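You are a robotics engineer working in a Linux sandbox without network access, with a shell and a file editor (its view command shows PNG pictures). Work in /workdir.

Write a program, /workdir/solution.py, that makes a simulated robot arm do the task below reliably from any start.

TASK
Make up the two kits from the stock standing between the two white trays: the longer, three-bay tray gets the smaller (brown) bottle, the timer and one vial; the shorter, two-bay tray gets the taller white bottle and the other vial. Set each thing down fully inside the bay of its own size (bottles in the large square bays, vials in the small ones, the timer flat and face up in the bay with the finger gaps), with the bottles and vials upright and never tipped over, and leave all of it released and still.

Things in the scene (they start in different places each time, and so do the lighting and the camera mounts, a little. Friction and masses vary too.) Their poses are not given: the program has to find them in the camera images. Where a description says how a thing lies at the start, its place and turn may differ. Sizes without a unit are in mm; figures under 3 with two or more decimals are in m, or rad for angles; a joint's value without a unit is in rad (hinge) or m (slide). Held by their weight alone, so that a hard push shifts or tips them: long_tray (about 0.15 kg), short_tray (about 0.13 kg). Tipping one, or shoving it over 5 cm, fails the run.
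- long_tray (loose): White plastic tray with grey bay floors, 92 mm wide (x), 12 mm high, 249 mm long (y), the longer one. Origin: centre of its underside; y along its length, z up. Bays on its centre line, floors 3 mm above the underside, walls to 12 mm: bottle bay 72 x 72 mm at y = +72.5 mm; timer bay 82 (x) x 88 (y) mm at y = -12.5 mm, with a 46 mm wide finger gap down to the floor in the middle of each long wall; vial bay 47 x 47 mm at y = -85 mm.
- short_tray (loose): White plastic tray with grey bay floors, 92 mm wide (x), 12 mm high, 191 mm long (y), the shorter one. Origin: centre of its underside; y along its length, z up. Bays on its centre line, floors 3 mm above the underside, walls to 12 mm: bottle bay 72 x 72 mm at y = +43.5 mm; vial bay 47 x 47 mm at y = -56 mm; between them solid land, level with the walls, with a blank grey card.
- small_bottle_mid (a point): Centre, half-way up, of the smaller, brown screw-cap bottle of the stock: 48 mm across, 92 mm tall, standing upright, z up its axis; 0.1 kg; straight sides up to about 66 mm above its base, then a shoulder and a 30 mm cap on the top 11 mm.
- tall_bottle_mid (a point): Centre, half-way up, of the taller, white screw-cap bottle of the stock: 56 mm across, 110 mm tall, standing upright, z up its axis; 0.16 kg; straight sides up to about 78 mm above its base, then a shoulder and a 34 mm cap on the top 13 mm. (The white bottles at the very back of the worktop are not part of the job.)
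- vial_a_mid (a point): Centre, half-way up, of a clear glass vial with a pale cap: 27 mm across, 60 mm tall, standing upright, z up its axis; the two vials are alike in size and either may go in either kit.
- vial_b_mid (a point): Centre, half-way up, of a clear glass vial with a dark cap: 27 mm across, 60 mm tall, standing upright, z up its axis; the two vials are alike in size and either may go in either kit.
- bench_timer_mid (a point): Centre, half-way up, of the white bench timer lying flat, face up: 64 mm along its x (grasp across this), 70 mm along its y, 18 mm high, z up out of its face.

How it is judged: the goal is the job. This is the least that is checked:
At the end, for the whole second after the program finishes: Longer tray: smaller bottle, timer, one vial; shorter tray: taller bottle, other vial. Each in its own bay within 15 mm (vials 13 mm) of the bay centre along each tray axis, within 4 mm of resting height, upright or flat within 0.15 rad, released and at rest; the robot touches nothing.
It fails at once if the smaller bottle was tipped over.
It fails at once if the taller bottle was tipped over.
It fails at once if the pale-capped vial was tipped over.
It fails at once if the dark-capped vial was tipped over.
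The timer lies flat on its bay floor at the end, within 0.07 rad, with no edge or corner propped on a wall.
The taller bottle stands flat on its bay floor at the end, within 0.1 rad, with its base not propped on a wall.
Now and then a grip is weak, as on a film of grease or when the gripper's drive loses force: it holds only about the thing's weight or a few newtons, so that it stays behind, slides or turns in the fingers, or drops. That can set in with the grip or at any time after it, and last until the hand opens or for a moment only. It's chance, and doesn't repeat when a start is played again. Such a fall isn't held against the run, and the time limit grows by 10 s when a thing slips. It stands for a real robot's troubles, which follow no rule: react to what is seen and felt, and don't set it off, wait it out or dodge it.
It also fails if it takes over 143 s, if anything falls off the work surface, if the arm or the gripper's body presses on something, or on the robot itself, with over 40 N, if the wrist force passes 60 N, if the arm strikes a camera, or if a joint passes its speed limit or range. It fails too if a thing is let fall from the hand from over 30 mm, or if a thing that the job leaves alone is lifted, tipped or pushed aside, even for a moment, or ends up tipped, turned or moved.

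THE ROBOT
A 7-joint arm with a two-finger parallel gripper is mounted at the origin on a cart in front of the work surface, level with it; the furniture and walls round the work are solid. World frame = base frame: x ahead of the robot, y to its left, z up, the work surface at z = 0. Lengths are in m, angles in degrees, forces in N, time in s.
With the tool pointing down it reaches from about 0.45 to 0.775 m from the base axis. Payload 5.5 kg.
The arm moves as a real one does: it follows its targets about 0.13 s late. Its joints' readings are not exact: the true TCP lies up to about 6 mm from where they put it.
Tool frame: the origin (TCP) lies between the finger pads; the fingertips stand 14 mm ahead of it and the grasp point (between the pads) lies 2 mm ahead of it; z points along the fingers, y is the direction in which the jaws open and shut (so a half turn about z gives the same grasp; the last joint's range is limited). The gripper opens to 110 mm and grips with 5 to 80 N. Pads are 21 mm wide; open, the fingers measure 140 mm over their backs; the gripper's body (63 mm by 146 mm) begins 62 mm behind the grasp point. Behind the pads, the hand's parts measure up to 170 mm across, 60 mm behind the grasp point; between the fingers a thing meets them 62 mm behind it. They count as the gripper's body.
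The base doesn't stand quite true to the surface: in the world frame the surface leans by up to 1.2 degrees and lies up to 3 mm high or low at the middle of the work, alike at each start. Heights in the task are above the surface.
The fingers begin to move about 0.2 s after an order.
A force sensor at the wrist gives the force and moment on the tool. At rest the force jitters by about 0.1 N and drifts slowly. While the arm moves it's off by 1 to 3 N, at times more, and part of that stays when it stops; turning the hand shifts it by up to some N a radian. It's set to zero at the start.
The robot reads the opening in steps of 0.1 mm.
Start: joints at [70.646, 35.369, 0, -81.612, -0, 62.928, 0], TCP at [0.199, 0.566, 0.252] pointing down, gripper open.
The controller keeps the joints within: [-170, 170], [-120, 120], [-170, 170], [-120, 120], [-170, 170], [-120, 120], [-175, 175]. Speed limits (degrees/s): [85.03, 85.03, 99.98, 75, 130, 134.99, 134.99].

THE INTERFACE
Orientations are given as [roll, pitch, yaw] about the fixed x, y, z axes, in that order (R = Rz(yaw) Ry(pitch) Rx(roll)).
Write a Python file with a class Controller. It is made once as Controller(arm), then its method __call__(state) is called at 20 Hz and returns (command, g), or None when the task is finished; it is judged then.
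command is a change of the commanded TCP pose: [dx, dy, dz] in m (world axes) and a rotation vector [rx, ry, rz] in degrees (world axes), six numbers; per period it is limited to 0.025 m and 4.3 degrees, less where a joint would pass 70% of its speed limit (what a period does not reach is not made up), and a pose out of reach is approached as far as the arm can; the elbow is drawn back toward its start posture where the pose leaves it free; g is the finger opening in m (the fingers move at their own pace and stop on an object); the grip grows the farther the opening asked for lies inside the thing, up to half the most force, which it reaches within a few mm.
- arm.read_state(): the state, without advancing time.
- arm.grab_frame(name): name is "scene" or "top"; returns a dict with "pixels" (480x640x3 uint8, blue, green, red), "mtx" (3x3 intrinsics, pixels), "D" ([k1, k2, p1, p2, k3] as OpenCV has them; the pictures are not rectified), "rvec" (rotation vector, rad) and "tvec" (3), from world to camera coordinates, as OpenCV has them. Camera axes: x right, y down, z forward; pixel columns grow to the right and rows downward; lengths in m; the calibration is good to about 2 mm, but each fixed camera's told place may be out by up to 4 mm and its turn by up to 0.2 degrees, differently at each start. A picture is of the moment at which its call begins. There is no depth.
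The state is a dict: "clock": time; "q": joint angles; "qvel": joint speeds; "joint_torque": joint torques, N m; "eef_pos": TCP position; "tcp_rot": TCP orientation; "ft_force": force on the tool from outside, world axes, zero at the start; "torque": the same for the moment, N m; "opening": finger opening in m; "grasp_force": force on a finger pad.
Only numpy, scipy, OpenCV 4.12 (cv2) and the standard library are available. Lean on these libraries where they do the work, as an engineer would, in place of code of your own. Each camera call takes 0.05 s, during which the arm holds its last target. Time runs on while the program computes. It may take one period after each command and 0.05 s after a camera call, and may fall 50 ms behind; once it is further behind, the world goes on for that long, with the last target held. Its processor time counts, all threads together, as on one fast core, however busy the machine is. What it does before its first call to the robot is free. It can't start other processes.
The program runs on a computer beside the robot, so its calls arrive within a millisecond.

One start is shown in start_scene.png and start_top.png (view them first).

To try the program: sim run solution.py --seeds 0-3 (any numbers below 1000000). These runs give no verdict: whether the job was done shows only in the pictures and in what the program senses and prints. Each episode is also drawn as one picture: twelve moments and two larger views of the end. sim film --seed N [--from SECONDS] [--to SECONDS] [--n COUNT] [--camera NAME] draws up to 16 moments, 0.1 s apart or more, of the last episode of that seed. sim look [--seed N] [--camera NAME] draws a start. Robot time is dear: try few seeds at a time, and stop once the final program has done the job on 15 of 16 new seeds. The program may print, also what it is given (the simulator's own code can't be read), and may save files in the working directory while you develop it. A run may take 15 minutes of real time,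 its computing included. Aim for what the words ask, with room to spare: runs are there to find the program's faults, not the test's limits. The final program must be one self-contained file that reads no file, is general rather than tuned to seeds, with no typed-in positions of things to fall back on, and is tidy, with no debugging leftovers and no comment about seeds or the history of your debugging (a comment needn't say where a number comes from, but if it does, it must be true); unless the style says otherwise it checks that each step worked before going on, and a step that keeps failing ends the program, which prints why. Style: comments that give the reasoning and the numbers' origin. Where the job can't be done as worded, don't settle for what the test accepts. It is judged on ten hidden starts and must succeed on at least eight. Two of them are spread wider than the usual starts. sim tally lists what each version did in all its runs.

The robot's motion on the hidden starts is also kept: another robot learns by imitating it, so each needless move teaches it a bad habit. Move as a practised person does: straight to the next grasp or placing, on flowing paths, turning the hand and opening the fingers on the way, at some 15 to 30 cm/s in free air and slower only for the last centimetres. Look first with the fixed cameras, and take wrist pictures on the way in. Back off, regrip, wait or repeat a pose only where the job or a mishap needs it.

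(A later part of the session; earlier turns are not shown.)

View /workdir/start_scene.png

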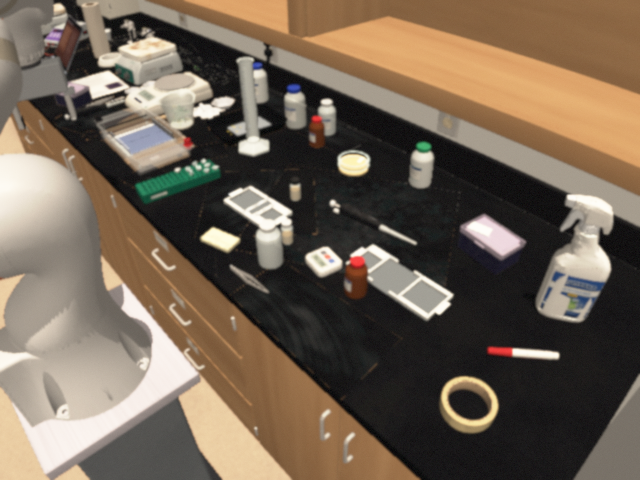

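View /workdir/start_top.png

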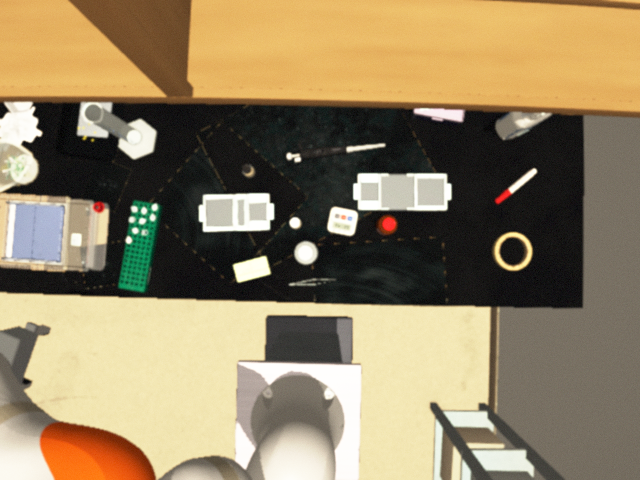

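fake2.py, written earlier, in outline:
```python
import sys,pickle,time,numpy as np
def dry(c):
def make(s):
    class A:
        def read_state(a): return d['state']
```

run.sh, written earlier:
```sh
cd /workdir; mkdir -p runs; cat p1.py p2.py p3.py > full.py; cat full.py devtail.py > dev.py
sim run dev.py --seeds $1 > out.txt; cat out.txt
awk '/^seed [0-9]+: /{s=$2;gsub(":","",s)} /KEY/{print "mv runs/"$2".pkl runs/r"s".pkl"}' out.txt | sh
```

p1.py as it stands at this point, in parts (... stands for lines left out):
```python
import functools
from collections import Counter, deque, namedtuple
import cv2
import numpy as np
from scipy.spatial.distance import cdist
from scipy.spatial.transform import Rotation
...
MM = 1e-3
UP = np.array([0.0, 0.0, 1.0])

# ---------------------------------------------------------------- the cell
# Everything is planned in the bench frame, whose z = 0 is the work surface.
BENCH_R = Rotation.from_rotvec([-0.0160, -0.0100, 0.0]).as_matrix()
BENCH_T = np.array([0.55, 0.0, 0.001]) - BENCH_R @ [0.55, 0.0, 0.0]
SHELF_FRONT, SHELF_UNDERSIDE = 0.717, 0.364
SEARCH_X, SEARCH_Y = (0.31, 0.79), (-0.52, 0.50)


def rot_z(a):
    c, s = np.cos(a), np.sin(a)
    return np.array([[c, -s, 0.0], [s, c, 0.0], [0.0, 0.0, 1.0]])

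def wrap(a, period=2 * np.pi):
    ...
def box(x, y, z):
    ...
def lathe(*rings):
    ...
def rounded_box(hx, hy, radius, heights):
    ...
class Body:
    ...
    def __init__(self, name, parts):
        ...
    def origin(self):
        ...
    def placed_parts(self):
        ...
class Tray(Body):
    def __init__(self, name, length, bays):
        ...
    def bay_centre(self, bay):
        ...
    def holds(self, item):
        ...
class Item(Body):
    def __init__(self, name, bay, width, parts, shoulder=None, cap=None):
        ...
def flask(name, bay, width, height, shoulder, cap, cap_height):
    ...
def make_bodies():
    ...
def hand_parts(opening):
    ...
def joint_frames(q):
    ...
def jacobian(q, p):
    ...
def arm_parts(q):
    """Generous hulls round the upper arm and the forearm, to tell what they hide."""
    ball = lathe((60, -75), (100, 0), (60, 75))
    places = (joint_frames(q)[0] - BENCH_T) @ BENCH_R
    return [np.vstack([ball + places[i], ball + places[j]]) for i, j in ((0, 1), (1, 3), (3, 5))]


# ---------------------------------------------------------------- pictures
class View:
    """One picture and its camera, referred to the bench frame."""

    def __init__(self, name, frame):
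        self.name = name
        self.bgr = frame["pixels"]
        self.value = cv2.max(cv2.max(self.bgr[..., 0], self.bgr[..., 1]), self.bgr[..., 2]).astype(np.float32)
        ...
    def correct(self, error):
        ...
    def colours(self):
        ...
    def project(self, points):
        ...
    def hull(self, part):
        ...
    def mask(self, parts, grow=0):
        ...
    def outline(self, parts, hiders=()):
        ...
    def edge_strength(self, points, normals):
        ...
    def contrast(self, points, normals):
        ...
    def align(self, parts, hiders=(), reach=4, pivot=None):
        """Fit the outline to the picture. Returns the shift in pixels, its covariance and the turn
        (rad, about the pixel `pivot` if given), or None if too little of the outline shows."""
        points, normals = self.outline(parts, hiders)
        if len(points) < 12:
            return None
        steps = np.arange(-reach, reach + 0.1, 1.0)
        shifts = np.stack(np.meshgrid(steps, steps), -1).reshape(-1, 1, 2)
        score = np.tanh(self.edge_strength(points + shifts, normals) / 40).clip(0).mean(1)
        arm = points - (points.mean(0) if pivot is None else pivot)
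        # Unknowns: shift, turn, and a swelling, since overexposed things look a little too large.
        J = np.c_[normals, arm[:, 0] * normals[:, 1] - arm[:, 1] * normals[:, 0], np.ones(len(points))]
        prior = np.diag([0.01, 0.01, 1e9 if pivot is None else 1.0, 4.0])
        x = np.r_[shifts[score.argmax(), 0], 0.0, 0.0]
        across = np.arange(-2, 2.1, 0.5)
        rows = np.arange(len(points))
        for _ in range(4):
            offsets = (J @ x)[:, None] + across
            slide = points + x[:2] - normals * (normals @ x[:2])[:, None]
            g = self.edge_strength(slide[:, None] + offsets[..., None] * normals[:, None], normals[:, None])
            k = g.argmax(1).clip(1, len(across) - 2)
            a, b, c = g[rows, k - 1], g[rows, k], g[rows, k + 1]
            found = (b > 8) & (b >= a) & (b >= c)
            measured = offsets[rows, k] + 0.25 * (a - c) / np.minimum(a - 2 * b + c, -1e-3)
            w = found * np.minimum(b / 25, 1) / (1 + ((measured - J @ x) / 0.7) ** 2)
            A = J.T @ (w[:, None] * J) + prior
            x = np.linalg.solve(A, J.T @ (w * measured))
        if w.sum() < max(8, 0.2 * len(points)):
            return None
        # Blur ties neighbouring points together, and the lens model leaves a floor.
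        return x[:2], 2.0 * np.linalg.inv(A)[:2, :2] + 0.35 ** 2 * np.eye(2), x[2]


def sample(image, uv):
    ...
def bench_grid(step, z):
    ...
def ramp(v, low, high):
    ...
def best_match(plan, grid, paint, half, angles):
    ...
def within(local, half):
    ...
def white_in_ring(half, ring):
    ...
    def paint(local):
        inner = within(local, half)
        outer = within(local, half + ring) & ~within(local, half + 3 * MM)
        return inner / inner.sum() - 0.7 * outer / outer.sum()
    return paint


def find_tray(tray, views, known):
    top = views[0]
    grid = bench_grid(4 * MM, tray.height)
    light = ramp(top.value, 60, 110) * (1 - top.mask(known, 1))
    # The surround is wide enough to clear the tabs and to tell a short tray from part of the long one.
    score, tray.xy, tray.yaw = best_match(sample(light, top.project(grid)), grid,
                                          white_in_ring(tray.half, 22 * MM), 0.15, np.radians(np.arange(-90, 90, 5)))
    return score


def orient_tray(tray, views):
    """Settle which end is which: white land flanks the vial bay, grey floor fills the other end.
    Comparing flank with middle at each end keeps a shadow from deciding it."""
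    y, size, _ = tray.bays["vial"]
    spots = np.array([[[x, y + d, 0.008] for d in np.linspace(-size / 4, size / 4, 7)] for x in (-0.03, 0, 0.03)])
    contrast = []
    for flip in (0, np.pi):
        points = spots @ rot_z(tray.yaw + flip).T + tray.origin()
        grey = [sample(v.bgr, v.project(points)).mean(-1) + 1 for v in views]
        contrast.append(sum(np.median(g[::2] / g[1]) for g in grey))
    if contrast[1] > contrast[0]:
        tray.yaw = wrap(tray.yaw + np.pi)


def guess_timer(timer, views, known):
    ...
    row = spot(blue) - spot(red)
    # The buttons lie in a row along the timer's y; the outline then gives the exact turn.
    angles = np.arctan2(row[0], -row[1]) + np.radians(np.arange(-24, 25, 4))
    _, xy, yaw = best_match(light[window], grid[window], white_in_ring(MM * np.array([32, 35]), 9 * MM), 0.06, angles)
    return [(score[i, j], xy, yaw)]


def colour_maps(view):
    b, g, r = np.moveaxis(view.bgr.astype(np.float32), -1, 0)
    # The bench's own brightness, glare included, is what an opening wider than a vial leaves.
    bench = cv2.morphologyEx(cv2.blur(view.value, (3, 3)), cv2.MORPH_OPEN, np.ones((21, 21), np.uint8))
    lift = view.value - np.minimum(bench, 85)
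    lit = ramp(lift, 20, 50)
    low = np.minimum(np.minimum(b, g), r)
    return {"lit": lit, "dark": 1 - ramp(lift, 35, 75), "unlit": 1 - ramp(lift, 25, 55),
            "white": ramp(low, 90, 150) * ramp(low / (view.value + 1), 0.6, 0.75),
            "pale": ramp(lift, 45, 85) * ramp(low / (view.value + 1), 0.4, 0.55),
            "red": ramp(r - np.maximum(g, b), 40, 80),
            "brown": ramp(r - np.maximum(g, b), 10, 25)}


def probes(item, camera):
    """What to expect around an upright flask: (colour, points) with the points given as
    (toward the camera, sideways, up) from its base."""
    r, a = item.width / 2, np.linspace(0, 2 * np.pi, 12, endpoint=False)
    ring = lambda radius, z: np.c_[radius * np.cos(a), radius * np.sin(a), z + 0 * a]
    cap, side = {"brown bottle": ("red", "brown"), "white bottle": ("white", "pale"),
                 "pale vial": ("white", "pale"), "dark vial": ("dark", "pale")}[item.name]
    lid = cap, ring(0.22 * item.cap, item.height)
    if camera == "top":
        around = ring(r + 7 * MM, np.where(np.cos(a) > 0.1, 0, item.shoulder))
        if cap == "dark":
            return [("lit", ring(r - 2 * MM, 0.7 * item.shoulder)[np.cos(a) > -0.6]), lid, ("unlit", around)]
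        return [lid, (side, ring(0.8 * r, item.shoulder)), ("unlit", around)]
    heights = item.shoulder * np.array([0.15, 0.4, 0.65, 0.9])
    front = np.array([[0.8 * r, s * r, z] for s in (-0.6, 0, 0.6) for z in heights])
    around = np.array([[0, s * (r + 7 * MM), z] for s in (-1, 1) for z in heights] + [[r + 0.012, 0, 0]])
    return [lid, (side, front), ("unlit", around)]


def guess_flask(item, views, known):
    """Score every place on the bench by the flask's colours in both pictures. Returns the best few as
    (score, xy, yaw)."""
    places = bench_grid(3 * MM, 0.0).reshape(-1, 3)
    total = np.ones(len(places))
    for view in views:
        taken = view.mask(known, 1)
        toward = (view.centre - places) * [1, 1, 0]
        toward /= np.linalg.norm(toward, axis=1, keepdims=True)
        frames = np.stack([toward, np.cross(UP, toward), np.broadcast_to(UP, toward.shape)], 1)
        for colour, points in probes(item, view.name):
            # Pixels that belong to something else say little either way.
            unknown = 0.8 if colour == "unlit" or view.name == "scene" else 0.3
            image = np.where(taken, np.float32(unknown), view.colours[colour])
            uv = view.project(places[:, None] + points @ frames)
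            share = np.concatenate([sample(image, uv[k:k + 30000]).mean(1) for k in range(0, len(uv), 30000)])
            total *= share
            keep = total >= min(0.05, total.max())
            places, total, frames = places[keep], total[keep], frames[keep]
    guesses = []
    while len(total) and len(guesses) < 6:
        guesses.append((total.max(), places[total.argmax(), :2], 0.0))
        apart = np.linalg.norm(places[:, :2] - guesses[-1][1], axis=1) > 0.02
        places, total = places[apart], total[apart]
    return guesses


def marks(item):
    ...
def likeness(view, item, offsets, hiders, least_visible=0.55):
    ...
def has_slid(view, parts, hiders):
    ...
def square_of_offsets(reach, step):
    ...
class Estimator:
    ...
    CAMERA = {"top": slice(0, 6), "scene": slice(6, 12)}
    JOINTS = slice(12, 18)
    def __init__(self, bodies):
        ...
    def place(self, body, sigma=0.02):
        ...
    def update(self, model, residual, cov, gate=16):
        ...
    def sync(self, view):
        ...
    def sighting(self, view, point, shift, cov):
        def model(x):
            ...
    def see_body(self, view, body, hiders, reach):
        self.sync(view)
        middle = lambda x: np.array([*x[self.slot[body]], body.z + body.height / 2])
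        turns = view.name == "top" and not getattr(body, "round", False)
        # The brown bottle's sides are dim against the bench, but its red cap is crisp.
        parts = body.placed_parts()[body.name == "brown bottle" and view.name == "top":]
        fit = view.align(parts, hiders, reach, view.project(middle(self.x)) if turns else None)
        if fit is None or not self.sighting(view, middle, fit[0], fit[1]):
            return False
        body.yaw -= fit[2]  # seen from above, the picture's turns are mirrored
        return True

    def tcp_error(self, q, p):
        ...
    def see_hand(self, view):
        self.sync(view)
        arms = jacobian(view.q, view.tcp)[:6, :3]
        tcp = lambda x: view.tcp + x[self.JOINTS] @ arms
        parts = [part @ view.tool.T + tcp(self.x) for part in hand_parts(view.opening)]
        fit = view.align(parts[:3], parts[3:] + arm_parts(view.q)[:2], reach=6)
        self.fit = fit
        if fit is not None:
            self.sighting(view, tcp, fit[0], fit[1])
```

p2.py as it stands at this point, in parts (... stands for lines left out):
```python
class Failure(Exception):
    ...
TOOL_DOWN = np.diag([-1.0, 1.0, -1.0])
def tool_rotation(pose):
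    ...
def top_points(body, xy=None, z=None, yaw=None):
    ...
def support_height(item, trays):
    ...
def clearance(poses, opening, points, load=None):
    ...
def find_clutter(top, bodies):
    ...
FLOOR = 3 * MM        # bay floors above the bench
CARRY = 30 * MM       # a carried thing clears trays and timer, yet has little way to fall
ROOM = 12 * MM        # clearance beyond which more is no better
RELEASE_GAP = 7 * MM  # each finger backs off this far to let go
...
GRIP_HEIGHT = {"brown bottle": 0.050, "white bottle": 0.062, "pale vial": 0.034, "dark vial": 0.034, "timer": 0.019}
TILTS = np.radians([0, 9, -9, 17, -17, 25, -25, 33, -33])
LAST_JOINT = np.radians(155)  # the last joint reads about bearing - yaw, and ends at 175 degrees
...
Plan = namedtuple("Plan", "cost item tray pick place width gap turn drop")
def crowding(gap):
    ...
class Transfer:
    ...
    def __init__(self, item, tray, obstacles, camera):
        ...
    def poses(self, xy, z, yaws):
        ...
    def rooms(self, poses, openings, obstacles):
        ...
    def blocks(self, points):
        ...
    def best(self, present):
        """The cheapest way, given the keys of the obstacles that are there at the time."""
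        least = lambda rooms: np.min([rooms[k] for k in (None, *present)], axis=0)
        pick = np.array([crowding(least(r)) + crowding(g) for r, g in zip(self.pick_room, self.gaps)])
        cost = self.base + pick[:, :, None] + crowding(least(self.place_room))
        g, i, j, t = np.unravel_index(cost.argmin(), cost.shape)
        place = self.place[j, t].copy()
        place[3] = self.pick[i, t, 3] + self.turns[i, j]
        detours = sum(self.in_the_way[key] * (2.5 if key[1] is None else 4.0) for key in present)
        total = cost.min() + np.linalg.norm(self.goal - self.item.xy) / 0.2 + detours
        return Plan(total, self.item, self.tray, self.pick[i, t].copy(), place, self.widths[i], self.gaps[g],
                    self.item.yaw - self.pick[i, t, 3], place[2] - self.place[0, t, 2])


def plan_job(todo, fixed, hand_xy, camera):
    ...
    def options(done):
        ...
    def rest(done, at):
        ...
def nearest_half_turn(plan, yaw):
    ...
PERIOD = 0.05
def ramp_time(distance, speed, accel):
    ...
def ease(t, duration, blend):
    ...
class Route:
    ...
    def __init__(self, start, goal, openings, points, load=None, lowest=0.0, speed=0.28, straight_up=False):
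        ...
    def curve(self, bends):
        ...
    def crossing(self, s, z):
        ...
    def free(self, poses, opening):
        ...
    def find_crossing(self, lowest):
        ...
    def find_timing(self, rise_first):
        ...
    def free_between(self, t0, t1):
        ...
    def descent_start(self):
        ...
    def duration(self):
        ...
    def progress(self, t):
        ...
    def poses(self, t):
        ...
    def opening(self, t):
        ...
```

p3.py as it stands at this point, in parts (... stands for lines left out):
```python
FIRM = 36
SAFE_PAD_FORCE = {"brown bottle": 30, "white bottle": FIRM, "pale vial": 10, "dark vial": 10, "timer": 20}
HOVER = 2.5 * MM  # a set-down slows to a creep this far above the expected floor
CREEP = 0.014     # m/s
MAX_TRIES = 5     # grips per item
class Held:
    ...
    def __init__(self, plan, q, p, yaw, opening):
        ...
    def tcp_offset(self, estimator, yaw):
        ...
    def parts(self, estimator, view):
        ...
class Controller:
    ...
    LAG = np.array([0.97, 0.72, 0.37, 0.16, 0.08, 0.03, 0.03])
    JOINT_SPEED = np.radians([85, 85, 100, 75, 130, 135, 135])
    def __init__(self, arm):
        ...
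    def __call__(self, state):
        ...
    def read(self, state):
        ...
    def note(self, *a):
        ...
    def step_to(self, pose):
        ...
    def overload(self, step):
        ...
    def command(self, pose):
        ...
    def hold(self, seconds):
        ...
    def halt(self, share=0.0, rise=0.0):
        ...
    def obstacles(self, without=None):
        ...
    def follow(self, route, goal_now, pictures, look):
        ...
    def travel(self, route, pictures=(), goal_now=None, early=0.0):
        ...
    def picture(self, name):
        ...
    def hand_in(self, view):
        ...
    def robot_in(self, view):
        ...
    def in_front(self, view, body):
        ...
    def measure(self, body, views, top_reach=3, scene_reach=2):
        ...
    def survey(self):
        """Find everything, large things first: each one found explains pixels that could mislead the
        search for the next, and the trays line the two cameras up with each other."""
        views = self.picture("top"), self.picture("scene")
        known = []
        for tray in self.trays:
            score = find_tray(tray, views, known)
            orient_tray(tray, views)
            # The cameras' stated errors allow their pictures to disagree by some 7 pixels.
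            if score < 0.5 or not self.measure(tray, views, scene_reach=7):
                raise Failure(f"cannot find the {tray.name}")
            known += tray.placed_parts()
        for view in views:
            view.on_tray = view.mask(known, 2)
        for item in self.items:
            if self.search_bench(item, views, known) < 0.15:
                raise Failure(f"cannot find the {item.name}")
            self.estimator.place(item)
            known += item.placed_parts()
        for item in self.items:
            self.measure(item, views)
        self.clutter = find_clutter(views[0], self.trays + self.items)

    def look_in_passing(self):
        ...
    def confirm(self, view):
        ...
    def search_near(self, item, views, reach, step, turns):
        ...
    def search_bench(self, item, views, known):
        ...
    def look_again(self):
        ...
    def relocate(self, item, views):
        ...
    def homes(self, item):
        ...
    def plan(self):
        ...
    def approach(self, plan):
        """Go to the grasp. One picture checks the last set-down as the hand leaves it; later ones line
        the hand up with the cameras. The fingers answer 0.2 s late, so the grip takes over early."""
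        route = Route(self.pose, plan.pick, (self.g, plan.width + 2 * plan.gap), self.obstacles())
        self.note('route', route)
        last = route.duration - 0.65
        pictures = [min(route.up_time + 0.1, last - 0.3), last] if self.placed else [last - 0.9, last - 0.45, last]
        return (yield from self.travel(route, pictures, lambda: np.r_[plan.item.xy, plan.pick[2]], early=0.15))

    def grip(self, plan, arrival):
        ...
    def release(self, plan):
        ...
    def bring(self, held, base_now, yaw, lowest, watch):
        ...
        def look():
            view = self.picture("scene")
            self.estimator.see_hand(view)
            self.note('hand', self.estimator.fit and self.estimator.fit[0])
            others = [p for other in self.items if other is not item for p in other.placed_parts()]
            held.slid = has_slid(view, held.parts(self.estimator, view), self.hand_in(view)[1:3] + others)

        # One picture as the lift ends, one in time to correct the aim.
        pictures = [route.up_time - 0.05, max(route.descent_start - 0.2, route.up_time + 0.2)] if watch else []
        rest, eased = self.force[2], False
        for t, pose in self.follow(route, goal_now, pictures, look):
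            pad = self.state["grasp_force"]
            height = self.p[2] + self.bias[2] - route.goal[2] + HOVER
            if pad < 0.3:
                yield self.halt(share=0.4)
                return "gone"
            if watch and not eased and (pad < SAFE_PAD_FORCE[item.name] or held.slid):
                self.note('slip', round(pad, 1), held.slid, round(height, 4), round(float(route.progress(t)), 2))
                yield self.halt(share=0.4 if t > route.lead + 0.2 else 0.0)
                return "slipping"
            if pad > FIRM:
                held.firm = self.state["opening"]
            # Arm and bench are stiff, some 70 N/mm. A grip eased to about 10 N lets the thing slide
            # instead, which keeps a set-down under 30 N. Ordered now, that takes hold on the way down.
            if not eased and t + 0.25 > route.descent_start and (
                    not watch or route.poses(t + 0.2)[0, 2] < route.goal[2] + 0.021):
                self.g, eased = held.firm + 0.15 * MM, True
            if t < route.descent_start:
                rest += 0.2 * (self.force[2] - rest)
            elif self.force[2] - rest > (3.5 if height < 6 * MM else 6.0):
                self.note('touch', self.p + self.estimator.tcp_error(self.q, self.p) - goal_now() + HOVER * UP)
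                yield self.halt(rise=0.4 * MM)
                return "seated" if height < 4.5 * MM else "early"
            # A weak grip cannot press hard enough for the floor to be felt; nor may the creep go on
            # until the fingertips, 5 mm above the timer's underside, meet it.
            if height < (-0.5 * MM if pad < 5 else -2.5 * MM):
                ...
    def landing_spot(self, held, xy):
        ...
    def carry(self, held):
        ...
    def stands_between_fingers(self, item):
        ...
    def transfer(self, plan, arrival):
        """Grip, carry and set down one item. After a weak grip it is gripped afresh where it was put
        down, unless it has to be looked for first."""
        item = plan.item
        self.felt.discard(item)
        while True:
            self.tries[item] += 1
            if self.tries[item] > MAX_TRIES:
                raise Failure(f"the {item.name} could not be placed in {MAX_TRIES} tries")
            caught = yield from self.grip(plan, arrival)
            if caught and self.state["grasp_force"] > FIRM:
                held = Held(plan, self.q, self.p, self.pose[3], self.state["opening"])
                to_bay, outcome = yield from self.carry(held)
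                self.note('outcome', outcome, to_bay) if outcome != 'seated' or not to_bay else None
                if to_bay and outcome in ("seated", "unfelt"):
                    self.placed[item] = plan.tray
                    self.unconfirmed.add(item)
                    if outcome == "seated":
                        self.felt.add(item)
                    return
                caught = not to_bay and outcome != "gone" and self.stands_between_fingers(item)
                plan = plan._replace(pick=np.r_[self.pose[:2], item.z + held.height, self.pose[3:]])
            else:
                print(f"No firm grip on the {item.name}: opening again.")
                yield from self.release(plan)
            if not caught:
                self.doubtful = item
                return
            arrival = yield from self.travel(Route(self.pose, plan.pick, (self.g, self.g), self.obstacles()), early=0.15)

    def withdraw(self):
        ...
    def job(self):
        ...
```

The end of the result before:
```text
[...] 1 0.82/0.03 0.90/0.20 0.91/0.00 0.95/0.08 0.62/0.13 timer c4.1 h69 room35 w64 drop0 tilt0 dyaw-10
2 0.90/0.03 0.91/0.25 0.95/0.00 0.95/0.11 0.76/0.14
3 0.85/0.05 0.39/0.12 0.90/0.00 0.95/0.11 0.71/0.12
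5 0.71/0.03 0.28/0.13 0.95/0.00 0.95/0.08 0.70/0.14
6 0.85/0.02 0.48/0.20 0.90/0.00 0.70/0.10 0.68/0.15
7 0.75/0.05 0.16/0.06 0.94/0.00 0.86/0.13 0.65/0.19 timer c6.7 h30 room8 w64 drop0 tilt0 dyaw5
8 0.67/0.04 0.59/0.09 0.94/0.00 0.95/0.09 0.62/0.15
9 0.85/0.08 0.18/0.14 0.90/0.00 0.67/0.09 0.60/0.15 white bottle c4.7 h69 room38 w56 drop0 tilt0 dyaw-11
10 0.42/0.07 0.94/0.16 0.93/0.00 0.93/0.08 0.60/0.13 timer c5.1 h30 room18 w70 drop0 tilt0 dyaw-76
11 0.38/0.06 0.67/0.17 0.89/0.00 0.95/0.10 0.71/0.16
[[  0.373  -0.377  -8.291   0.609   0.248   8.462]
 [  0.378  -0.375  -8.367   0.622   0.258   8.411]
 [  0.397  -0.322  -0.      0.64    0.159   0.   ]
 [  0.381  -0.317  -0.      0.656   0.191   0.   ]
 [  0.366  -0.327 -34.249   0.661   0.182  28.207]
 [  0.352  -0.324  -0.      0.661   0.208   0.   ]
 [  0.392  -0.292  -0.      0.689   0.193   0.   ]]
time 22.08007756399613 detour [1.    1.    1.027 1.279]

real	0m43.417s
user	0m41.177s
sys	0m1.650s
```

```bash
cd /workdir; python3 - <<'E'
s=open('p1.py').read()
a=s.index('def colour_maps');b=s.index('def probes')
s=s[:a]+'''def colour_maps(view):
    """Per-pixel scores from 0 to 1 for a few colour classes; the limits suit the lightings seen."""
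    b, g, r = np.moveaxis(view.bgr.astype(np.float32), -1, 0)
    smooth = cv2.blur(view.value, (3, 3))
    # The bench's own brightness, glare included, is what an opening leaves. A narrow one, just wider
    # than a vial, follows glare best; a bottle needs a wide one.
    lift, wide_lift = (view.value - np.minimum(cv2.morphologyEx(smooth, cv2.MORPH_OPEN, np.ones((n, n), np.uint8)), 85)
                       for n in (21, 61))
    low = np.minimum(np.minimum(b, g), r)
    greyness, red = low / (view.value + 1), r - np.maximum(g, b)
    return {"lit": ramp(lift, 20, 50), "dark": 1 - ramp(lift, 35, 75), "unlit": 1 - ramp(lift, 25, 55),
            "white": ramp(low, 90, 150) * ramp(greyness, 0.6, 0.75),
            "pale": ramp(wide_lift, 40, 75) * ramp(greyness, 0.4, 0.55),
            "red": ramp(red, 40, 80), "brown": ramp(red, 10, 25)}


'''+s[b:]
open('p1.py','w').write(s)
E
sed -i 's/(2.5 if key\[1\] is None else 4.0)/(1.8 if key[1] is None else 3.5)/' p2.py
python3 fake2.py $(seq 100 139) 0 1 2 3 5 6 7 8 9 10 11 | cut -c1-60
```

```text
100 0.52/0.00 0.91/0.16 0.93/0.00 0.95/0.12 0.60/0.18 dark v
101 0.80/0.06 0.94/0.22 0.95/0.00 0.95/0.11 0.61/0.14 brown 
102 0.82/0.04 0.95/0.31 0.95/0.00 0.95/0.13 0.61/0.14
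103 0.87/0.05 0.93/0.27 0.94/0.00 0.67/0.11 0.59/0.15
104 0.77/0.03 0.93/0.20 0.94/0.00 0.95/0.12 0.76/0.15
105 0.66/0.04 0.94/0.24 0.95/0.00 0.92/0.11 0.73/0.14 timer 
106 0.71/0.05 0.94/0.20 0.94/0.00 0.95/0.16 0.70/0.14
107 0.79/0.06 0.74/0.23 0.90/0.00 0.42/0.13 0.71/0.15
108 0.79/0.06 0.92/0.20 0.95/0.00 0.92/0.14 0.67/0.17 white 
109 0.35/0.00 0.81/0.24 0.92/0.00 0.69/0.12 0.66/0.15 timer 
110 0.65/0.04 0.88/0.21 0.95/0.00 0.69/0.15 0.65/0.17 white 
111 0.94/0.05 0.69/0.13 0.95/0.00 0.95/0.16 0.66/0.15
112 0.85/0.03 0.85/0.21 0.92/0.00 0.93/0.14 0.68/0.16 timer 
113 0.87/0.03 0.93/0.24 0.95/0.00 0.95/0.10 0.64/0.15 timer 
114 0.65/0.04 0.94/0.29 0.95/0.00 0.94/0.12 0.64/0.16
115 0.69/0.02 0.93/0.22 0.93/0.00 0.83/0.11 0.65/0.14
116 0.73/0.03 0.95/0.21 0.94/0.00 0.95/0.09 0.72/0.15
117 0.88/0.08 0.55/0.17 0.92/0.00 0.94/0.11 0.56/0.15
118 0.53/0.04 0.94/0.25 0.95/0.00 0.94/0.12 0.62/0.15 brown 
119 0.90/0.04 0.86/0.24 0.94/0.00 0.94/0.10 0.64/0.15
120 0.69/0.04 0.94/0.30 0.94/0.00 0.95/0.12 0.71/0.15
121 0.86/0.06 0.95/0.13 0.92/0.00 0.93/0.15 0.64/0.15 timer 
122 0.57/0.00 0.94/0.22 0.86/0.00 0.73/0.12 0.62/0.15
123 0.85/0.02 0.95/0.24 0.94/0.00 0.87/0.14 0.57/0.17
124 0.42/0.05 0.94/0.25 0.95/0.00 0.95/0.10 0.53/0.15 white 
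125 0.66/0.06 0.85/0.13 0.93/0.00 0.93/0.10 0.57/0.14
126 0.87/0.05 0.77/0.26 0.89/0.00 0.73/0.14 0.76/0.17
127 0.88/0.04 0.95/0.19 0.95/0.00 0.95/0.14 0.71/0.15
128 0.76/0.06 0.95/0.19 0.95/0.00 0.95/0.17 0.64/0.14
129 0.75/0.07 0.92/0.22 0.93/0.00 0.94/0.11 0.63/0.20
130 0.45/0.00 0.91/0.27 0.95/0.00 0.93/0.10 0.61/0.14
131 0.58/0.00 0.95/0.24 0.95/0.00 0.93/0.12 0.60/0.18
132 0.92/0.04 0.95/0.15 0.94/0.00 0.95/0.08 0.68/0.16 white 
133 0.89/0.05 0.95/0.18 0.92/0.00 0.95/0.11 0.67/0.16
134 0.89/0.06 0.83/0.13 0.94/0.00 0.91/0.10 0.47/0.13
135 0.86/0.05 0.95/0.23 0.95/0.00 0.95/0.14 0.55/0.17
136 0.84/0.04 0.92/0.32 0.92/0.00 0.57/0.21 0.69/0.23
137 0.73/0.07 0.63/0.25 0.95/0.00 0.84/0.12 0.65/0.15 timer 
138 0.85/0.03 0.87/0.16 0.95/0.00 0.95/0.11 0.52/0.14
139 0.86/0.07 0.95/0.19 0.95/0.00 0.95/0.14 0.67/0.14 timer 
0 0.90/0.03 0.95/0.19 0.95/0.00 0.94/0.12 0.69/0.17
1 0.82/0.03 0.91/0.30 0.91/0.00 0.95/0.09 0.62/0.14 timer c3
2 0.90/0.03 0.92/0.31 0.95/0.00 0.95/0.14 0.76/0.15
3 0.85/0.05 0.93/0.19 0.90/0.00 0.95/0.11 0.71/0.13
5 0.71/0.03 0.57/0.24 0.95/0.00 0.95/0.09 0.72/0.15
6 0.85/0.02 0.94/0.26 0.90/0.00 0.71/0.11 0.68/0.18
7 0.75/0.05 0.88/0.19 0.94/0.00 0.89/0.14 0.68/0.20 timer c6
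8 0.67/0.04 0.95/0.17 0.94/0.00 0.95/0.10 0.62/0.16
9 0.85/0.08 0.94/0.24 0.90/0.00 0.69/0.10 0.60/0.15 white bo
10 0.42/0.07 0.95/0.18 0.93/0.00 0.93/0.12 0.60/0.14 timer c
11 0.38/0.06 0.69/0.21 0.89/0.00 0.95/0.14 0.71/0.16
[[  0.373  -0.377  -8.291   0.627   0.248   8.462]
 [  0.378  -0.375  -8.367   0.622   0.258   8.411]
 [  0.397  -0.322  -0.      0.64    0.159   0.   ]
 [  0.381  -0.317  -0.      0.656   0.191   0.   ]
 [  0.366  -0.327 -34.249   0.661   0.182  28.213]
 [  0.352  -0.324  -0.      0.661   0.208   0.   ]
 [  0.392  -0.326  -0.      0.689   0.193   0.   ]]
time 21.877420544254452 detour [1.    1.    1.031 1.279]
```

```bash
cd /workdir; sed -i 's/(0.31, 0.79), (-0.52, 0.50)/(0.31, 0.79), (-0.56, 0.52)/' p1.py; cat > t7.py <<'E'
from fake2 import *
import copy,fake2
S=list(range(100,140))+[0,1,2,3,5,6,7,8,9,10,11]
M=[];DV=[];rng=np.random.default_rng(0);n=0
for s in S:
    c=make(s);c.survey();V=c.first['top'],c.first['scene'];L,Sh=c.trays
    t=copy.copy(L);a=find_tray(t,V,[]);b=find_tray(t,V,L.placed_parts());t2=copy.copy(Sh);d=find_tray(t2,V,L.placed_parts());e=find_tray(t2,V,t.placed_parts())
    M.append((s,a,b,d,e))
    it=c.items[4];xy=it.xy.copy();known=[p for o in c.trays+c.items[:4] for p in o.placed_parts()];sc=[]
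    c.note=lambda k,*a: sc.append(a[1:]);c.search_bench(it,V[:1],known);DV.append((s,*sc[0],np.linalg.norm(it.xy-xy)));it.xy=xy
    c.note=lambda *a:None
    base=[(b.xy.copy(),b.yaw) for b in c.trays+c.items];p0=c.pose.copy();cl=c.clutter[(c.clutter[:,0]>.66)|(np.abs(c.clutter[:,1]+.05)>.42)]
    for k in range(2):
        for b,(xy,yaw) in zip(c.trays+c.items,base):
            b.xy=np.array([.505,-.06])+(xy-[.505,-.06])*[1.25,1.05];b.z=0;b.yaw=yaw+wrap(yaw,np.pi)*(.6+k*.6)
        c.pose=p0.copy();c.g=.11;c.clutter=cl[cdist(cl[:,:2],[b.xy for b in c.items]).min(1)>.07]
        for t in c.trays: c.clutter=c.clutter[~within((c.clutter[:,:2]-t.xy)@rot_z(t.yaw)[:2,:2],t.half+.015)]
        try:
            o=[x for x in dry(c) if float(x.split(' c')[1].split()[0])>9 or 'drop7' in x]
            if o: print(s,k,[t.xy.round(2) for t in c.trays],o)
        except Failure as ex: print(s,k,'FAIL',ex)
M=np.array(M);np.set_printoptions(suppress=True,precision=2)
print(M[np.argsort(M[:,1]-M[:,2])[:5]]);DV=np.array(DV);print(DV[np.argsort(DV[:,1]/DV[:,2])[:5]])
E
python3 t7.py
```

```text
105 0 [array([ 0.66, -0.34]), array([0.64, 0.23])] ['timer c10.6 h69 room20 w64 drop7 tilt9 dyaw6']
105 1 [array([ 0.66, -0.34]), array([0.64, 0.23])] ['timer c10.9 h69 room58 w64 drop7 tilt9 dyaw-179']
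[[ 10.     0.82   0.8    0.89   0.84]
 [117.     0.83   0.81   0.9    0.82]
 [129.     0.84   0.81   0.91   0.85]
 [138.     0.84   0.8    0.83   0.83]
 [  5.     0.86   0.81   0.91   0.84]]
[[134.     0.36   0.34   0.  ]
 [125.     0.51   0.35   0.  ]
 [100.     0.53   0.35   0.  ]
 [121.     0.59   0.39   0.  ]
 [135.     0.57   0.37   0.  ]]
```

```bash
cd /workdir; python3 - <<'E'
s=open('p1.py').read()
a=s.index('def find_tray(');b=s.index('def orient_tray')
s=s[:a]+'''def find_tray(tray, top, known):
    """Move the tray to its best place outside the known parts. Returns a score of at most 1."""
    grid = bench_grid(4 * MM, tray.height)
    light = ramp(top.value, 60, 110) * (1 - top.mask(known, 1))
    area, tray.xy, tray.yaw = best_match(sample(light, top.project(grid)), grid, white_in_ring(tray.half, 22 * MM),
                                         0.15, np.radians(np.arange(-90, 90, 5)))
    fit = top.align(tray.placed_parts(), reach=3, pivot=top.project(tray.origin()))
    return area * fit.support if fit else 0.0


def find_trays(trays, top):
    """The short tray with something light beside it can pass for the long one, so try the long tray
    in its two best places and keep the pair that fits best. Returns the poorer tray's score."""
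    long_tray, short_tray = trays
    pairs, tried = [], []
    for _ in range(2):
        score = find_tray(long_tray, top, tried)
        tried = long_tray.placed_parts()
        pairs.append(((score, find_tray(short_tray, top, tried)), [(t.xy, t.yaw) for t in trays]))
    find_trays.pairs = [p[0] for p in pairs]
    scores, poses = max(pairs, key=lambda pair: sum(pair[0]))
    for tray, pose in zip(trays, poses):
        tray.xy, tray.yaw = pose
    return min(scores)


'''+s[b:]
s=s.replace('''        return x[:2], 2.0 * np.linalg.inv(A)[:2, :2] + 0.35 ** 2 * np.eye(2), x[2]''','''        return Fit(x[:2], 2.0 * np.linalg.inv(A)[:2, :2] + 0.35 ** 2 * np.eye(2), x[2], w.mean())''')
s=s.replace('''Fit the outline to the picture. Returns the shift in pixels, its covariance and the turn
        (rad, about the pixel `pivot` if given), or None if too little of the outline shows."""''','''Fit the outline to the picture, within `reach` pixels and turning it about the pixel `pivot`
        if one is given. Returns a Fit, or None if too little of the outline shows."""''')
s=s.replace('''class View:''','''# shift: pixels; cov: its covariance; turn: rad; support: share of the outline that lies on an edge.
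Fit = namedtuple("Fit", "shift cov turn support")


class View:''').replace("fit[0], fit[1]","fit.shift, fit.cov").replace("fit[2]","fit.turn")
open('p1.py','w').write(s)
s=open('p3.py').read()
a=s.index('        known = []\n        for tray');b=s.index('        for view in views:\n            view.on_tray')
s=s[:a]+'''        if find_trays(self.trays, views[0]) < 0.35:
            raise Failure("cannot find both trays")
        for tray in self.trays:
            orient_tray(tray, views)
            self.estimator.place(tray)
        for tray in self.trays:
            # The cameras' stated errors allow their pictures to disagree by some 7 pixels.
            if not self.measure(tray, views, scene_reach=7):
                raise Failure(f"cannot measure the {tray.name}")
        known = [part for tray in self.trays for part in tray.placed_parts()]
'''+s[b:]
open('p3.py','w').write(s)
E
cat > t7.py <<'E'
from fake2 import *
M=[]
for s in list(range(100,140))+[0,1,2,3,5,6,7,8,9,10,11]:
    c=make(s);c.survey();M.append((s,*np.ravel(find_trays.pairs),*np.degrees([t.yaw for t in c.trays]),*(c.estimator.x[:12]/np.sqrt(np.diag(Estimator([]).P))[:12])[[np.abs(c.estimator.x[:12]/np.sqrt(np.diag(Estimator([]).P))[:12]).argmax()]]))
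M=np.array(M);np.set_printoptions(suppress=True,precision=2)
print(M[np.argsort(M[:,1]+M[:,2]-M[:,3]-M[:,4])[:6]],M[:,1:3].min(0),np.cos(np.radians(M[:,5])).max(),np.cos(np.radians(M[:,6])).min(),np.abs(M[:,7]).max())
E
python3 t7.py
```

```text
[[ 111.      0.73    0.83    0.44    0.83 -177.26    7.87   -0.17]
 [ 117.      0.65    0.84    0.49    0.57  177.57   -1.84   -0.91]
 [ 121.      0.76    0.8     0.52    0.58 -178.76   -1.94    0.53]
 [ 133.      0.77    0.87    0.29    0.87 -178.8     6.4     0.2 ]
 [ 135.      0.76    0.83    0.51    0.59 -171.56    0.26   -0.4 ]
 [ 115.      0.81    0.79    0.46    0.63 -174.8    -1.57    0.65]] [0.65 0.77] -0.9891127358487029 0.9892446785700628 1.8954472300332295
```

```bash
cd /workdir; cat > inject.py <<'E'

_Dev = Controller
class Controller(_Dev):
    def __init__(s, arm):
        super().__init__(arm); s.hit=set(); s.cur=None; s.until=0; s.rng=None
    def bring(s, held, base_now, yaw, lowest, watch):
        it=held.plan.item
        if s.rng is None: s.rng=np.random.default_rng(int(abs(it.xy[0])*1e4))
        if watch and it not in s.hit:
            s.hit.add(it); s.cur=(held, it.xy.copy(), base_now()[:2], s.rng.uniform(0,.9))
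        return (yield from super().bring(held, base_now, yaw, lowest, watch))
    def __call__(s, st):
        r=super().__call__(st)
        if s.cur:
            h,a,b,f=s.cur
            if np.linalg.norm(s.p[:2]-a)>=f*np.linalg.norm(b-a)-.03 and s.p[2]>h.height+.002:
                print('%.2f INJECT'%s.now,h.plan.item.name,round(f,2)); s.until=s.now+.6; s.w=h.firm+.0013; s.cur=None
        if r is not None and s.now<s.until: r=(r[0],max(r[1],s.w))
        return r
E
sed 's/cat full.py devtail.py/cat full.py devtail.py inject.py/' run.sh > runi.sh; bash runi.sh 101,104,139 | grep -v -E "KEY|drawn"
```

```text
seed 101: stopped at 13.89 s: the arm or the gripper's body pressed on something with over 40 N (gripper body/arm wrist3 on tall_bottle_c1) (13.89 s, 0.85 s of it while the program computed)
  peaks (forces smoothed over 0.04 s; joint_speed as a share of its limit): {'wrist_N': 43.08, 'joint_speed': 0.62}
  printed:
    0.10 plan timer -> long tray cost 1.3 pick [ 586.8 -210.4] place [ 384.5 -303.8] yaw [90. 91.] tilt 0 gap 12
    5.00 lost [-0.2  0.4  0.3]
    5.15 INJECT timer 0.06
    5.45 outcome unfelt True
    5.45 plan brown bottle -> long tray cost 4.0 pick [463.2  27. ] place [ 386.4 -388.8] yaw [60. 60.] tilt 0 gap 12
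    8.15 outcome unfelt True
    8.15 plan pale vial -> long tray cost 0.6 pick [ 433.6 -151.6] place [ 383.  -231.4] yaw [75. 75.] tilt 0 gap 12
    8.95 INJECT brown bottle 0.17
    10.50 outcome unfelt True
    10.50 plan white bottle -> short tray cost 3.6 pick [543.6 -70.2] place [519.1 270.1] yaw [45. 45.] tilt 0 gap 12
    11.20 INJECT pale vial 0.67
    12.70 outcome unfelt True
    12.70 plan dark vial -> short tray cost 1.5 pick [611.6 -83.5] place [515.2 170.7] yaw [60. 60.] tilt 0 gap 12
    13.50 INJECT white bottle 0.27
seed 104: ran (17.23 s, 0.83 s of it while the program computed)
  peaks (forces smoothed over 0.04 s; joint_speed as a share of its limit): {'wrist_N': 5.11, 'joint_speed': 0.63}
  printed:
    0.10 plan dark vial -> short tray cost 0.9 pick [ 496.3 -291.8] place [ 591.8 -418.4] yaw [45. 45.] tilt 0 gap 12
    5.73 outcome unfelt True
    5.73 plan white bottle -> short tray cost 3.5 pick [518.8  -0.6] place [ 594.1 -318.9] yaw [60. 60.] tilt 0 gap 12
    6.33 INJECT dark vial 0.26
    8.43 outcome unfelt True
    8.43 plan timer -> long tray cost 3.7 pick [424.9  11. ] place [490.  189.3] yaw [96. 84.] tilt 0 gap 7
    10.63 outcome unfelt True
    10.63 plan pale vial -> long tray cost 2.1 pick [ 414.7 -131.3] place [498.1 261.4] yaw [60. 60.] tilt 0 gap 12
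    11.33 INJECT timer 0.43
    12.68 outcome unfelt True
    12.68 plan brown bottle -> long tray cost 1.5 pick [ 543.5 -170.6] place [480.5 104.9] yaw [60. 60.] tilt 0 gap 12
    13.33 INJECT pale vial 0.12
    14.93 outcome unfelt True
    Both kits are made up.
seed 139: ran (17.72 s, 0.82 s of it while the program computed)
  peaks (forces smoothed over 0.04 s; joint_speed as a share of its limit): {'wrist_N': 5.1, 'joint_speed': 0.47}
  printed:
    0.10 plan timer -> long tray cost 10.5 pick [658.5 116.8] place [436.2 246. ] yaw [-1. 83.] tilt 9 gap 7
    4.62 outcome unfelt True
    4.62 plan dark vial -> short tray cost 2.1 pick [ 5.424e+02 -3.000e-01] place [ 486.8 -390. ] yaw [60. 60.] tilt 0 gap 12
    6.72 INJECT timer 0.69
    8.03 outcome unfelt True
    8.03 plan white bottle -> short tray cost 0.9 pick [ 446.8 -132.5] place [ 494.6 -290.8] yaw [60. 60.] tilt 0 gap 12
    10.22 outcome unfelt True
    10.22 plan pale vial -> long tray cost 3.2 pick [ 396.4 -265.4] place [445.4 318. ] yaw [30. 60.] tilt 0 gap 12
    10.88 INJECT white bottle 0.44
    12.43 outcome unfelt True
    12.43 plan brown bottle -> long tray cost 0.8 pick [549.4  85.5] place [425.4 161.7] yaw [60. 60.] tilt 0 gap 12
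    13.93 INJECT pale vial 0.49
    15.43 outcome unfelt True
    Both kits are made up.
3 run
```

```bash
cd /workdir; python3 - <<'E'
s=open('p3.py').read()
s=s.replace("            if height < (-0.5 * MM if pad < 5 else -2.5 * MM):","            if t > route.descent_start and height < (-0.5 * MM if pad < 5 else -2.5 * MM):")
s=s.replace("""                if to_bay and outcome in ("seated", "unfelt"):""","""                if outcome in ("seated", "unfelt") and plan.tray.holds(item):""")
s=s.replace('''        route = Route(self.pose, plan.pick, (self.g, plan.width + 2 * plan.gap), self.obstacles())
''','''        opening = plan.width + 2 * plan.gap
        if clearance(plan.pick, opening, self.obstacles(without=plan.item)).min() < 1 * MM:
            raise Failure(f"no room for the hand at the {plan.item.name}")
        route = Route(self.pose, plan.pick, (self.g, opening), self.obstacles())
''')
open('p3.py','w').write(s)
E
bash runi.sh 101,104,139 | grep -v -E "KEY|drawn"
```

```text
seed 101: ran (77.49 s, 2.99 s of it while the program computed)
  peaks (forces smoothed over 0.04 s; joint_speed as a share of its limit): {'wrist_N': 27.58, 'joint_speed': 0.54}
  printed:
    0.10 plan timer -> long tray cost 1.3 pick [ 586.8 -210.4] place [ 384.5 -303.8] yaw [90. 91.] tilt 0 gap 12
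    5.15 lost [-0.2  0.4  0.3]
    5.35 INJECT timer 0.06
    5.60 slip 1.5 False 0.0095 0.0
    The timer is slipping: putting it down.
    5.95 outcome gone False
    9.10 fit False 0.95
    9.10 relocate timer True [ 0.586  -0.2134] 0.0 7
    9.10 plan timer -> long tray cost 1.3 pick [ 586.  -213.4] place [ 385.5 -304.5] yaw [97. 91.] tilt 0 gap 12
    14.72 touch [-0.1  0.3 -0.4]
    15.02 plan brown bottle -> long tray cost 4.0 pick [464.3  26.7] place [ 387.4 -389.5] yaw [60. 60.] tilt 0 gap 12
    18.37 INJECT brown bottle 0.17
    18.92 outcome gone False
    21.52 fit False 0.9
    21.52 relocate brown bottle True [ 0.479 -0.099] 0.0 0
    21.52 plan brown bottle -> long tray cost 5.2 pick [479. -99.] place [ 386.  -389.3] yaw [45. 45.] tilt 0 gap 12
    26.45 touch [-0.1  0.4  0.2]
    26.75 plan pale vial -> long tray cost 0.6 pick [ 433.4 -151.7] place [ 382.6 -231.8] yaw [75. 75.] tilt 0 gap 12
    29.60 INJECT pale vial 0.67
    30.15 outcome gone False
    32.90 fit False 0.66
    32.90 relocate pale vial True [ 0.3861 -0.2274] 0.003 0
    32.90 plan white bottle -> short tray cost 3.6 pick [543.4 -70.6] place [518.8 269.9] yaw [45. 45.] tilt 0 gap 12
    35.49 INJECT white bottle 0.27
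    36.04 outcome gone False
    38.79 fit False 0.94
    38.79 relocate white bottle True [0.5327 0.0685] 0.0 0
    38.79 plan white bottle -> short tray cost 1.0 pick [532.7  68.5] place [518.8 269.6] yaw [60. 60.] tilt 0 gap 12
    43.20 touch [-0.1  0.2 -0. ]
    43.50 plan dark vial -> short tray cost 1.5 pick [611.4 -83.9] place [515.  170.2] yaw [60. 60.] tilt 0 gap 12
    47.60 INJECT dark vial 0.74
    48.15 outcome gone False
    51.05 fit False 0.44
    51.05 relocate dark vial True [0.5235 0.1926] 0.01 0
    51.05 plan dark vial -> short tray cost 0.2 pick [523.5 192.6] place [514.9 170.6] yaw [75. 75.] tilt 0 gap 12
    No firm grip on the dark vial: opening again.
    56.71 fit False 0.45
    56.71 relocate dark vial True [0.5235 0.1926] 0.01 0
    56.71 plan dark vial -> short tray cost 0.2 pick [523.5 192.6] place [514.8 170.3] yaw [75. 75.] tilt 0 gap 12
    No firm grip on the dark vial: opening again.
    62.52 fit False 0.46
    62.52 relocate dark vial True [0.5255 0.1926] 0.01 0
    62.52 plan dark vial -> short tray cost 0.2 pick [525.5 192.6] place [514.8 170.4] yaw [75. 75.] tilt 0 gap 12
    No firm grip on the dark vial: opening again.
    68.38 fit False 0.46
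    68.38 relocate dark vial True [0.5265 0.1936] 0.01 0
    68.38 plan dark vial -> short tray cost 0.2 pick [526.5 193.6] place [514.7 170.5] yaw [75. 75.] tilt 0 gap 12
    No firm grip on the dark vial: opening again.
    74.19 fit False 0.44
    74.19 relocate dark vial True [0.5255 0.1936] 0.01 0
    74.19 plan dark vial -> short tray cost 0.2 pick [525.5 193.6] place [514.6 170.6] yaw [75. 75.] tilt 0 gap 12
    Stopped: the dark vial could not be placed in 5 tries
seed 104: ran (35.94 s, 2.79 s of it while the program computed)
  peaks (forces smoothed over 0.04 s; joint_speed as a share of its limit): {'wrist_N': 32.57, 'joint_speed': 0.67}
  printed:
    0.10 plan dark vial -> short tray cost 0.9 pick [ 496.3 -291.8] place [ 591.8 -418.4] yaw [45. 45.] tilt 0 gap 12
    6.11 INJECT dark vial 0.26
    6.41 slip 0.6 False 0.0267 0.64
    The dark vial is slipping: putting it down.
    6.76 outcome gone False
    9.71 lost [-0.3  0.4  0. ]
    9.86 fit False 0.38
    9.86 fit True 0.5
    9.86 relocate dark vial True [0.6711 0.0259] 0.0 0
    9.86 plan pale vial -> short tray cost 1.8 pick [ 416.2 -132.2] place [ 593.3 -419.5] yaw [60. 60.] tilt 0 gap 12
    13.63 INJECT pale vial 0.84
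    14.18 outcome gone False
    14.28 lost [-0.5  0.7 -0. ]
    17.23 lost [-0.3  0.5  0. ]
    17.48 fit False 0.64
    17.48 relocate pale vial True [ 0.5145 -0.353 ] 0.0 0
    17.48 plan white bottle -> short tray cost 3.5 pick [520.1  -1. ] place [ 595.5 -319.8] yaw [60. 60.] tilt 0 gap 12
    17.68 lost [-0.2  0.4  0. ]
    20.08 INJECT white bottle 0.43
    20.63 outcome gone False
    23.63 fit False 0.34
    23.63 fit True 0.58
    23.63 relocate white bottle True [ 0.7711 -0.5265] 0.0 0
    23.63 plan timer -> long tray cost 3.2 pick [426.1  10.8] place [491.3 189.2] yaw [96. 84.] tilt 0 gap 7
    25.71 INJECT timer 0.12
    25.96 slip 2.0 False 0.0096 0.0
    The timer is slipping: putting it down.
    26.31 outcome gone False
    29.16 fit False 0.95
    29.16 relocate timer True [0.4244 0.012 ] 0.0 0
    29.16 plan timer -> long tray cost 4.4 pick [424.4  12. ] place [491.6 188.9] yaw [90. 84.] tilt 0 gap 7
    34.24 touch [-0.2  0.2 -0.3]
    34.54 plan white bottle -> short tray cost 1012.6 pick [ 771.3 -526.6] place [ 595.9 -320.5] yaw [-30. -30.] tilt 33 gap 12
    Stopped: no room for the hand at the white bottle
seed 139: ran (56.07 s, 2.47 s of it while the program computed)
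  peaks (forces smoothed over 0.04 s; joint_speed as a share of its limit): {'wrist_N': 17.34, 'joint_speed': 0.5}
  printed:
    0.10 plan timer -> long tray cost 10.5 pick [658.5 116.8] place [436.2 246. ] yaw [-1. 83.] tilt 9 gap 7
    5.80 INJECT timer 0.69
    6.05 slip 0.3 False 0.0268 0.89
    The timer is slipping: putting it down.
    6.40 outcome gone True
    9.30 fit False 0.57
    9.30 relocate timer True [0.4798 0.2273] 0.01 73
    9.30 plan timer -> long tray cost 3.3 pick [479.8 227.3] place [437. 246.] yaw [73. 83.] tilt 0 gap 12
    13.62 touch [-0.  -0.1  2. ]
    13.93 plan dark vial -> short tray cost 2.1 pick [543.1  -0.7] place [ 487.6 -390.4] yaw [60. 60.] tilt 0 gap 12
    17.77 INJECT dark vial 0.68
    18.32 outcome gone False
    21.27 fit False 0.69
    21.27 relocate dark vial True [ 0.4995 -0.3091] 0.003 0
    21.27 plan dark vial -> short tray cost 0.6 pick [ 499.5 -309.1] place [ 487.5 -389.9] yaw [45. 45.] tilt 0 gap 12
    25.24 touch [ 0.1 -0.  -0.3]
    25.54 plan white bottle -> short tray cost 0.9 pick [ 447.4 -132.4] place [ 495.3 -290.7] yaw [60. 60.] tilt 0 gap 12
    28.69 INJECT white bottle 0.44
    29.24 outcome gone False
    31.99 fit False 0.68
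    31.99 relocate white bottle True [ 0.4838 -0.248 ] 0.01 0
    31.99 plan white bottle -> short tray cost 0.3 pick [ 483.8 -248. ] place [ 494.5 -290.9] yaw [60. 60.] tilt 0 gap 12
    35.67 touch [-0.1  0.  -1.9]
    35.97 plan pale vial -> long tray cost 3.2 pick [ 396.3 -265.1] place [445.3 318.8] yaw [30. 60.] tilt 0 gap 12
    39.62 INJECT pale vial 0.49
    40.17 outcome gone False
    42.92 fit False 0.94
    42.92 relocate pale vial True [0.4403 0.0598] 0.0 17
    42.92 plan pale vial -> long tray cost 1.4 pick [440.3  59.8] place [444.8 319. ] yaw [75. 75.] tilt 0 gap 12
    47.40 touch [ 0. -0. -0.]
    47.70 plan brown bottle -> long tray cost 0.8 pick [549.3  85.9] place [424.9 162.7] yaw [60. 60.] tilt 0 gap 12
    50.90 INJECT brown bottle 0.46
    51.45 outcome gone False
    54.15 fit False 0.9
    54.15 relocate brown bottle True [0.4363 0.1527] 0.003 0
    Both kits are made up.
3 run
```

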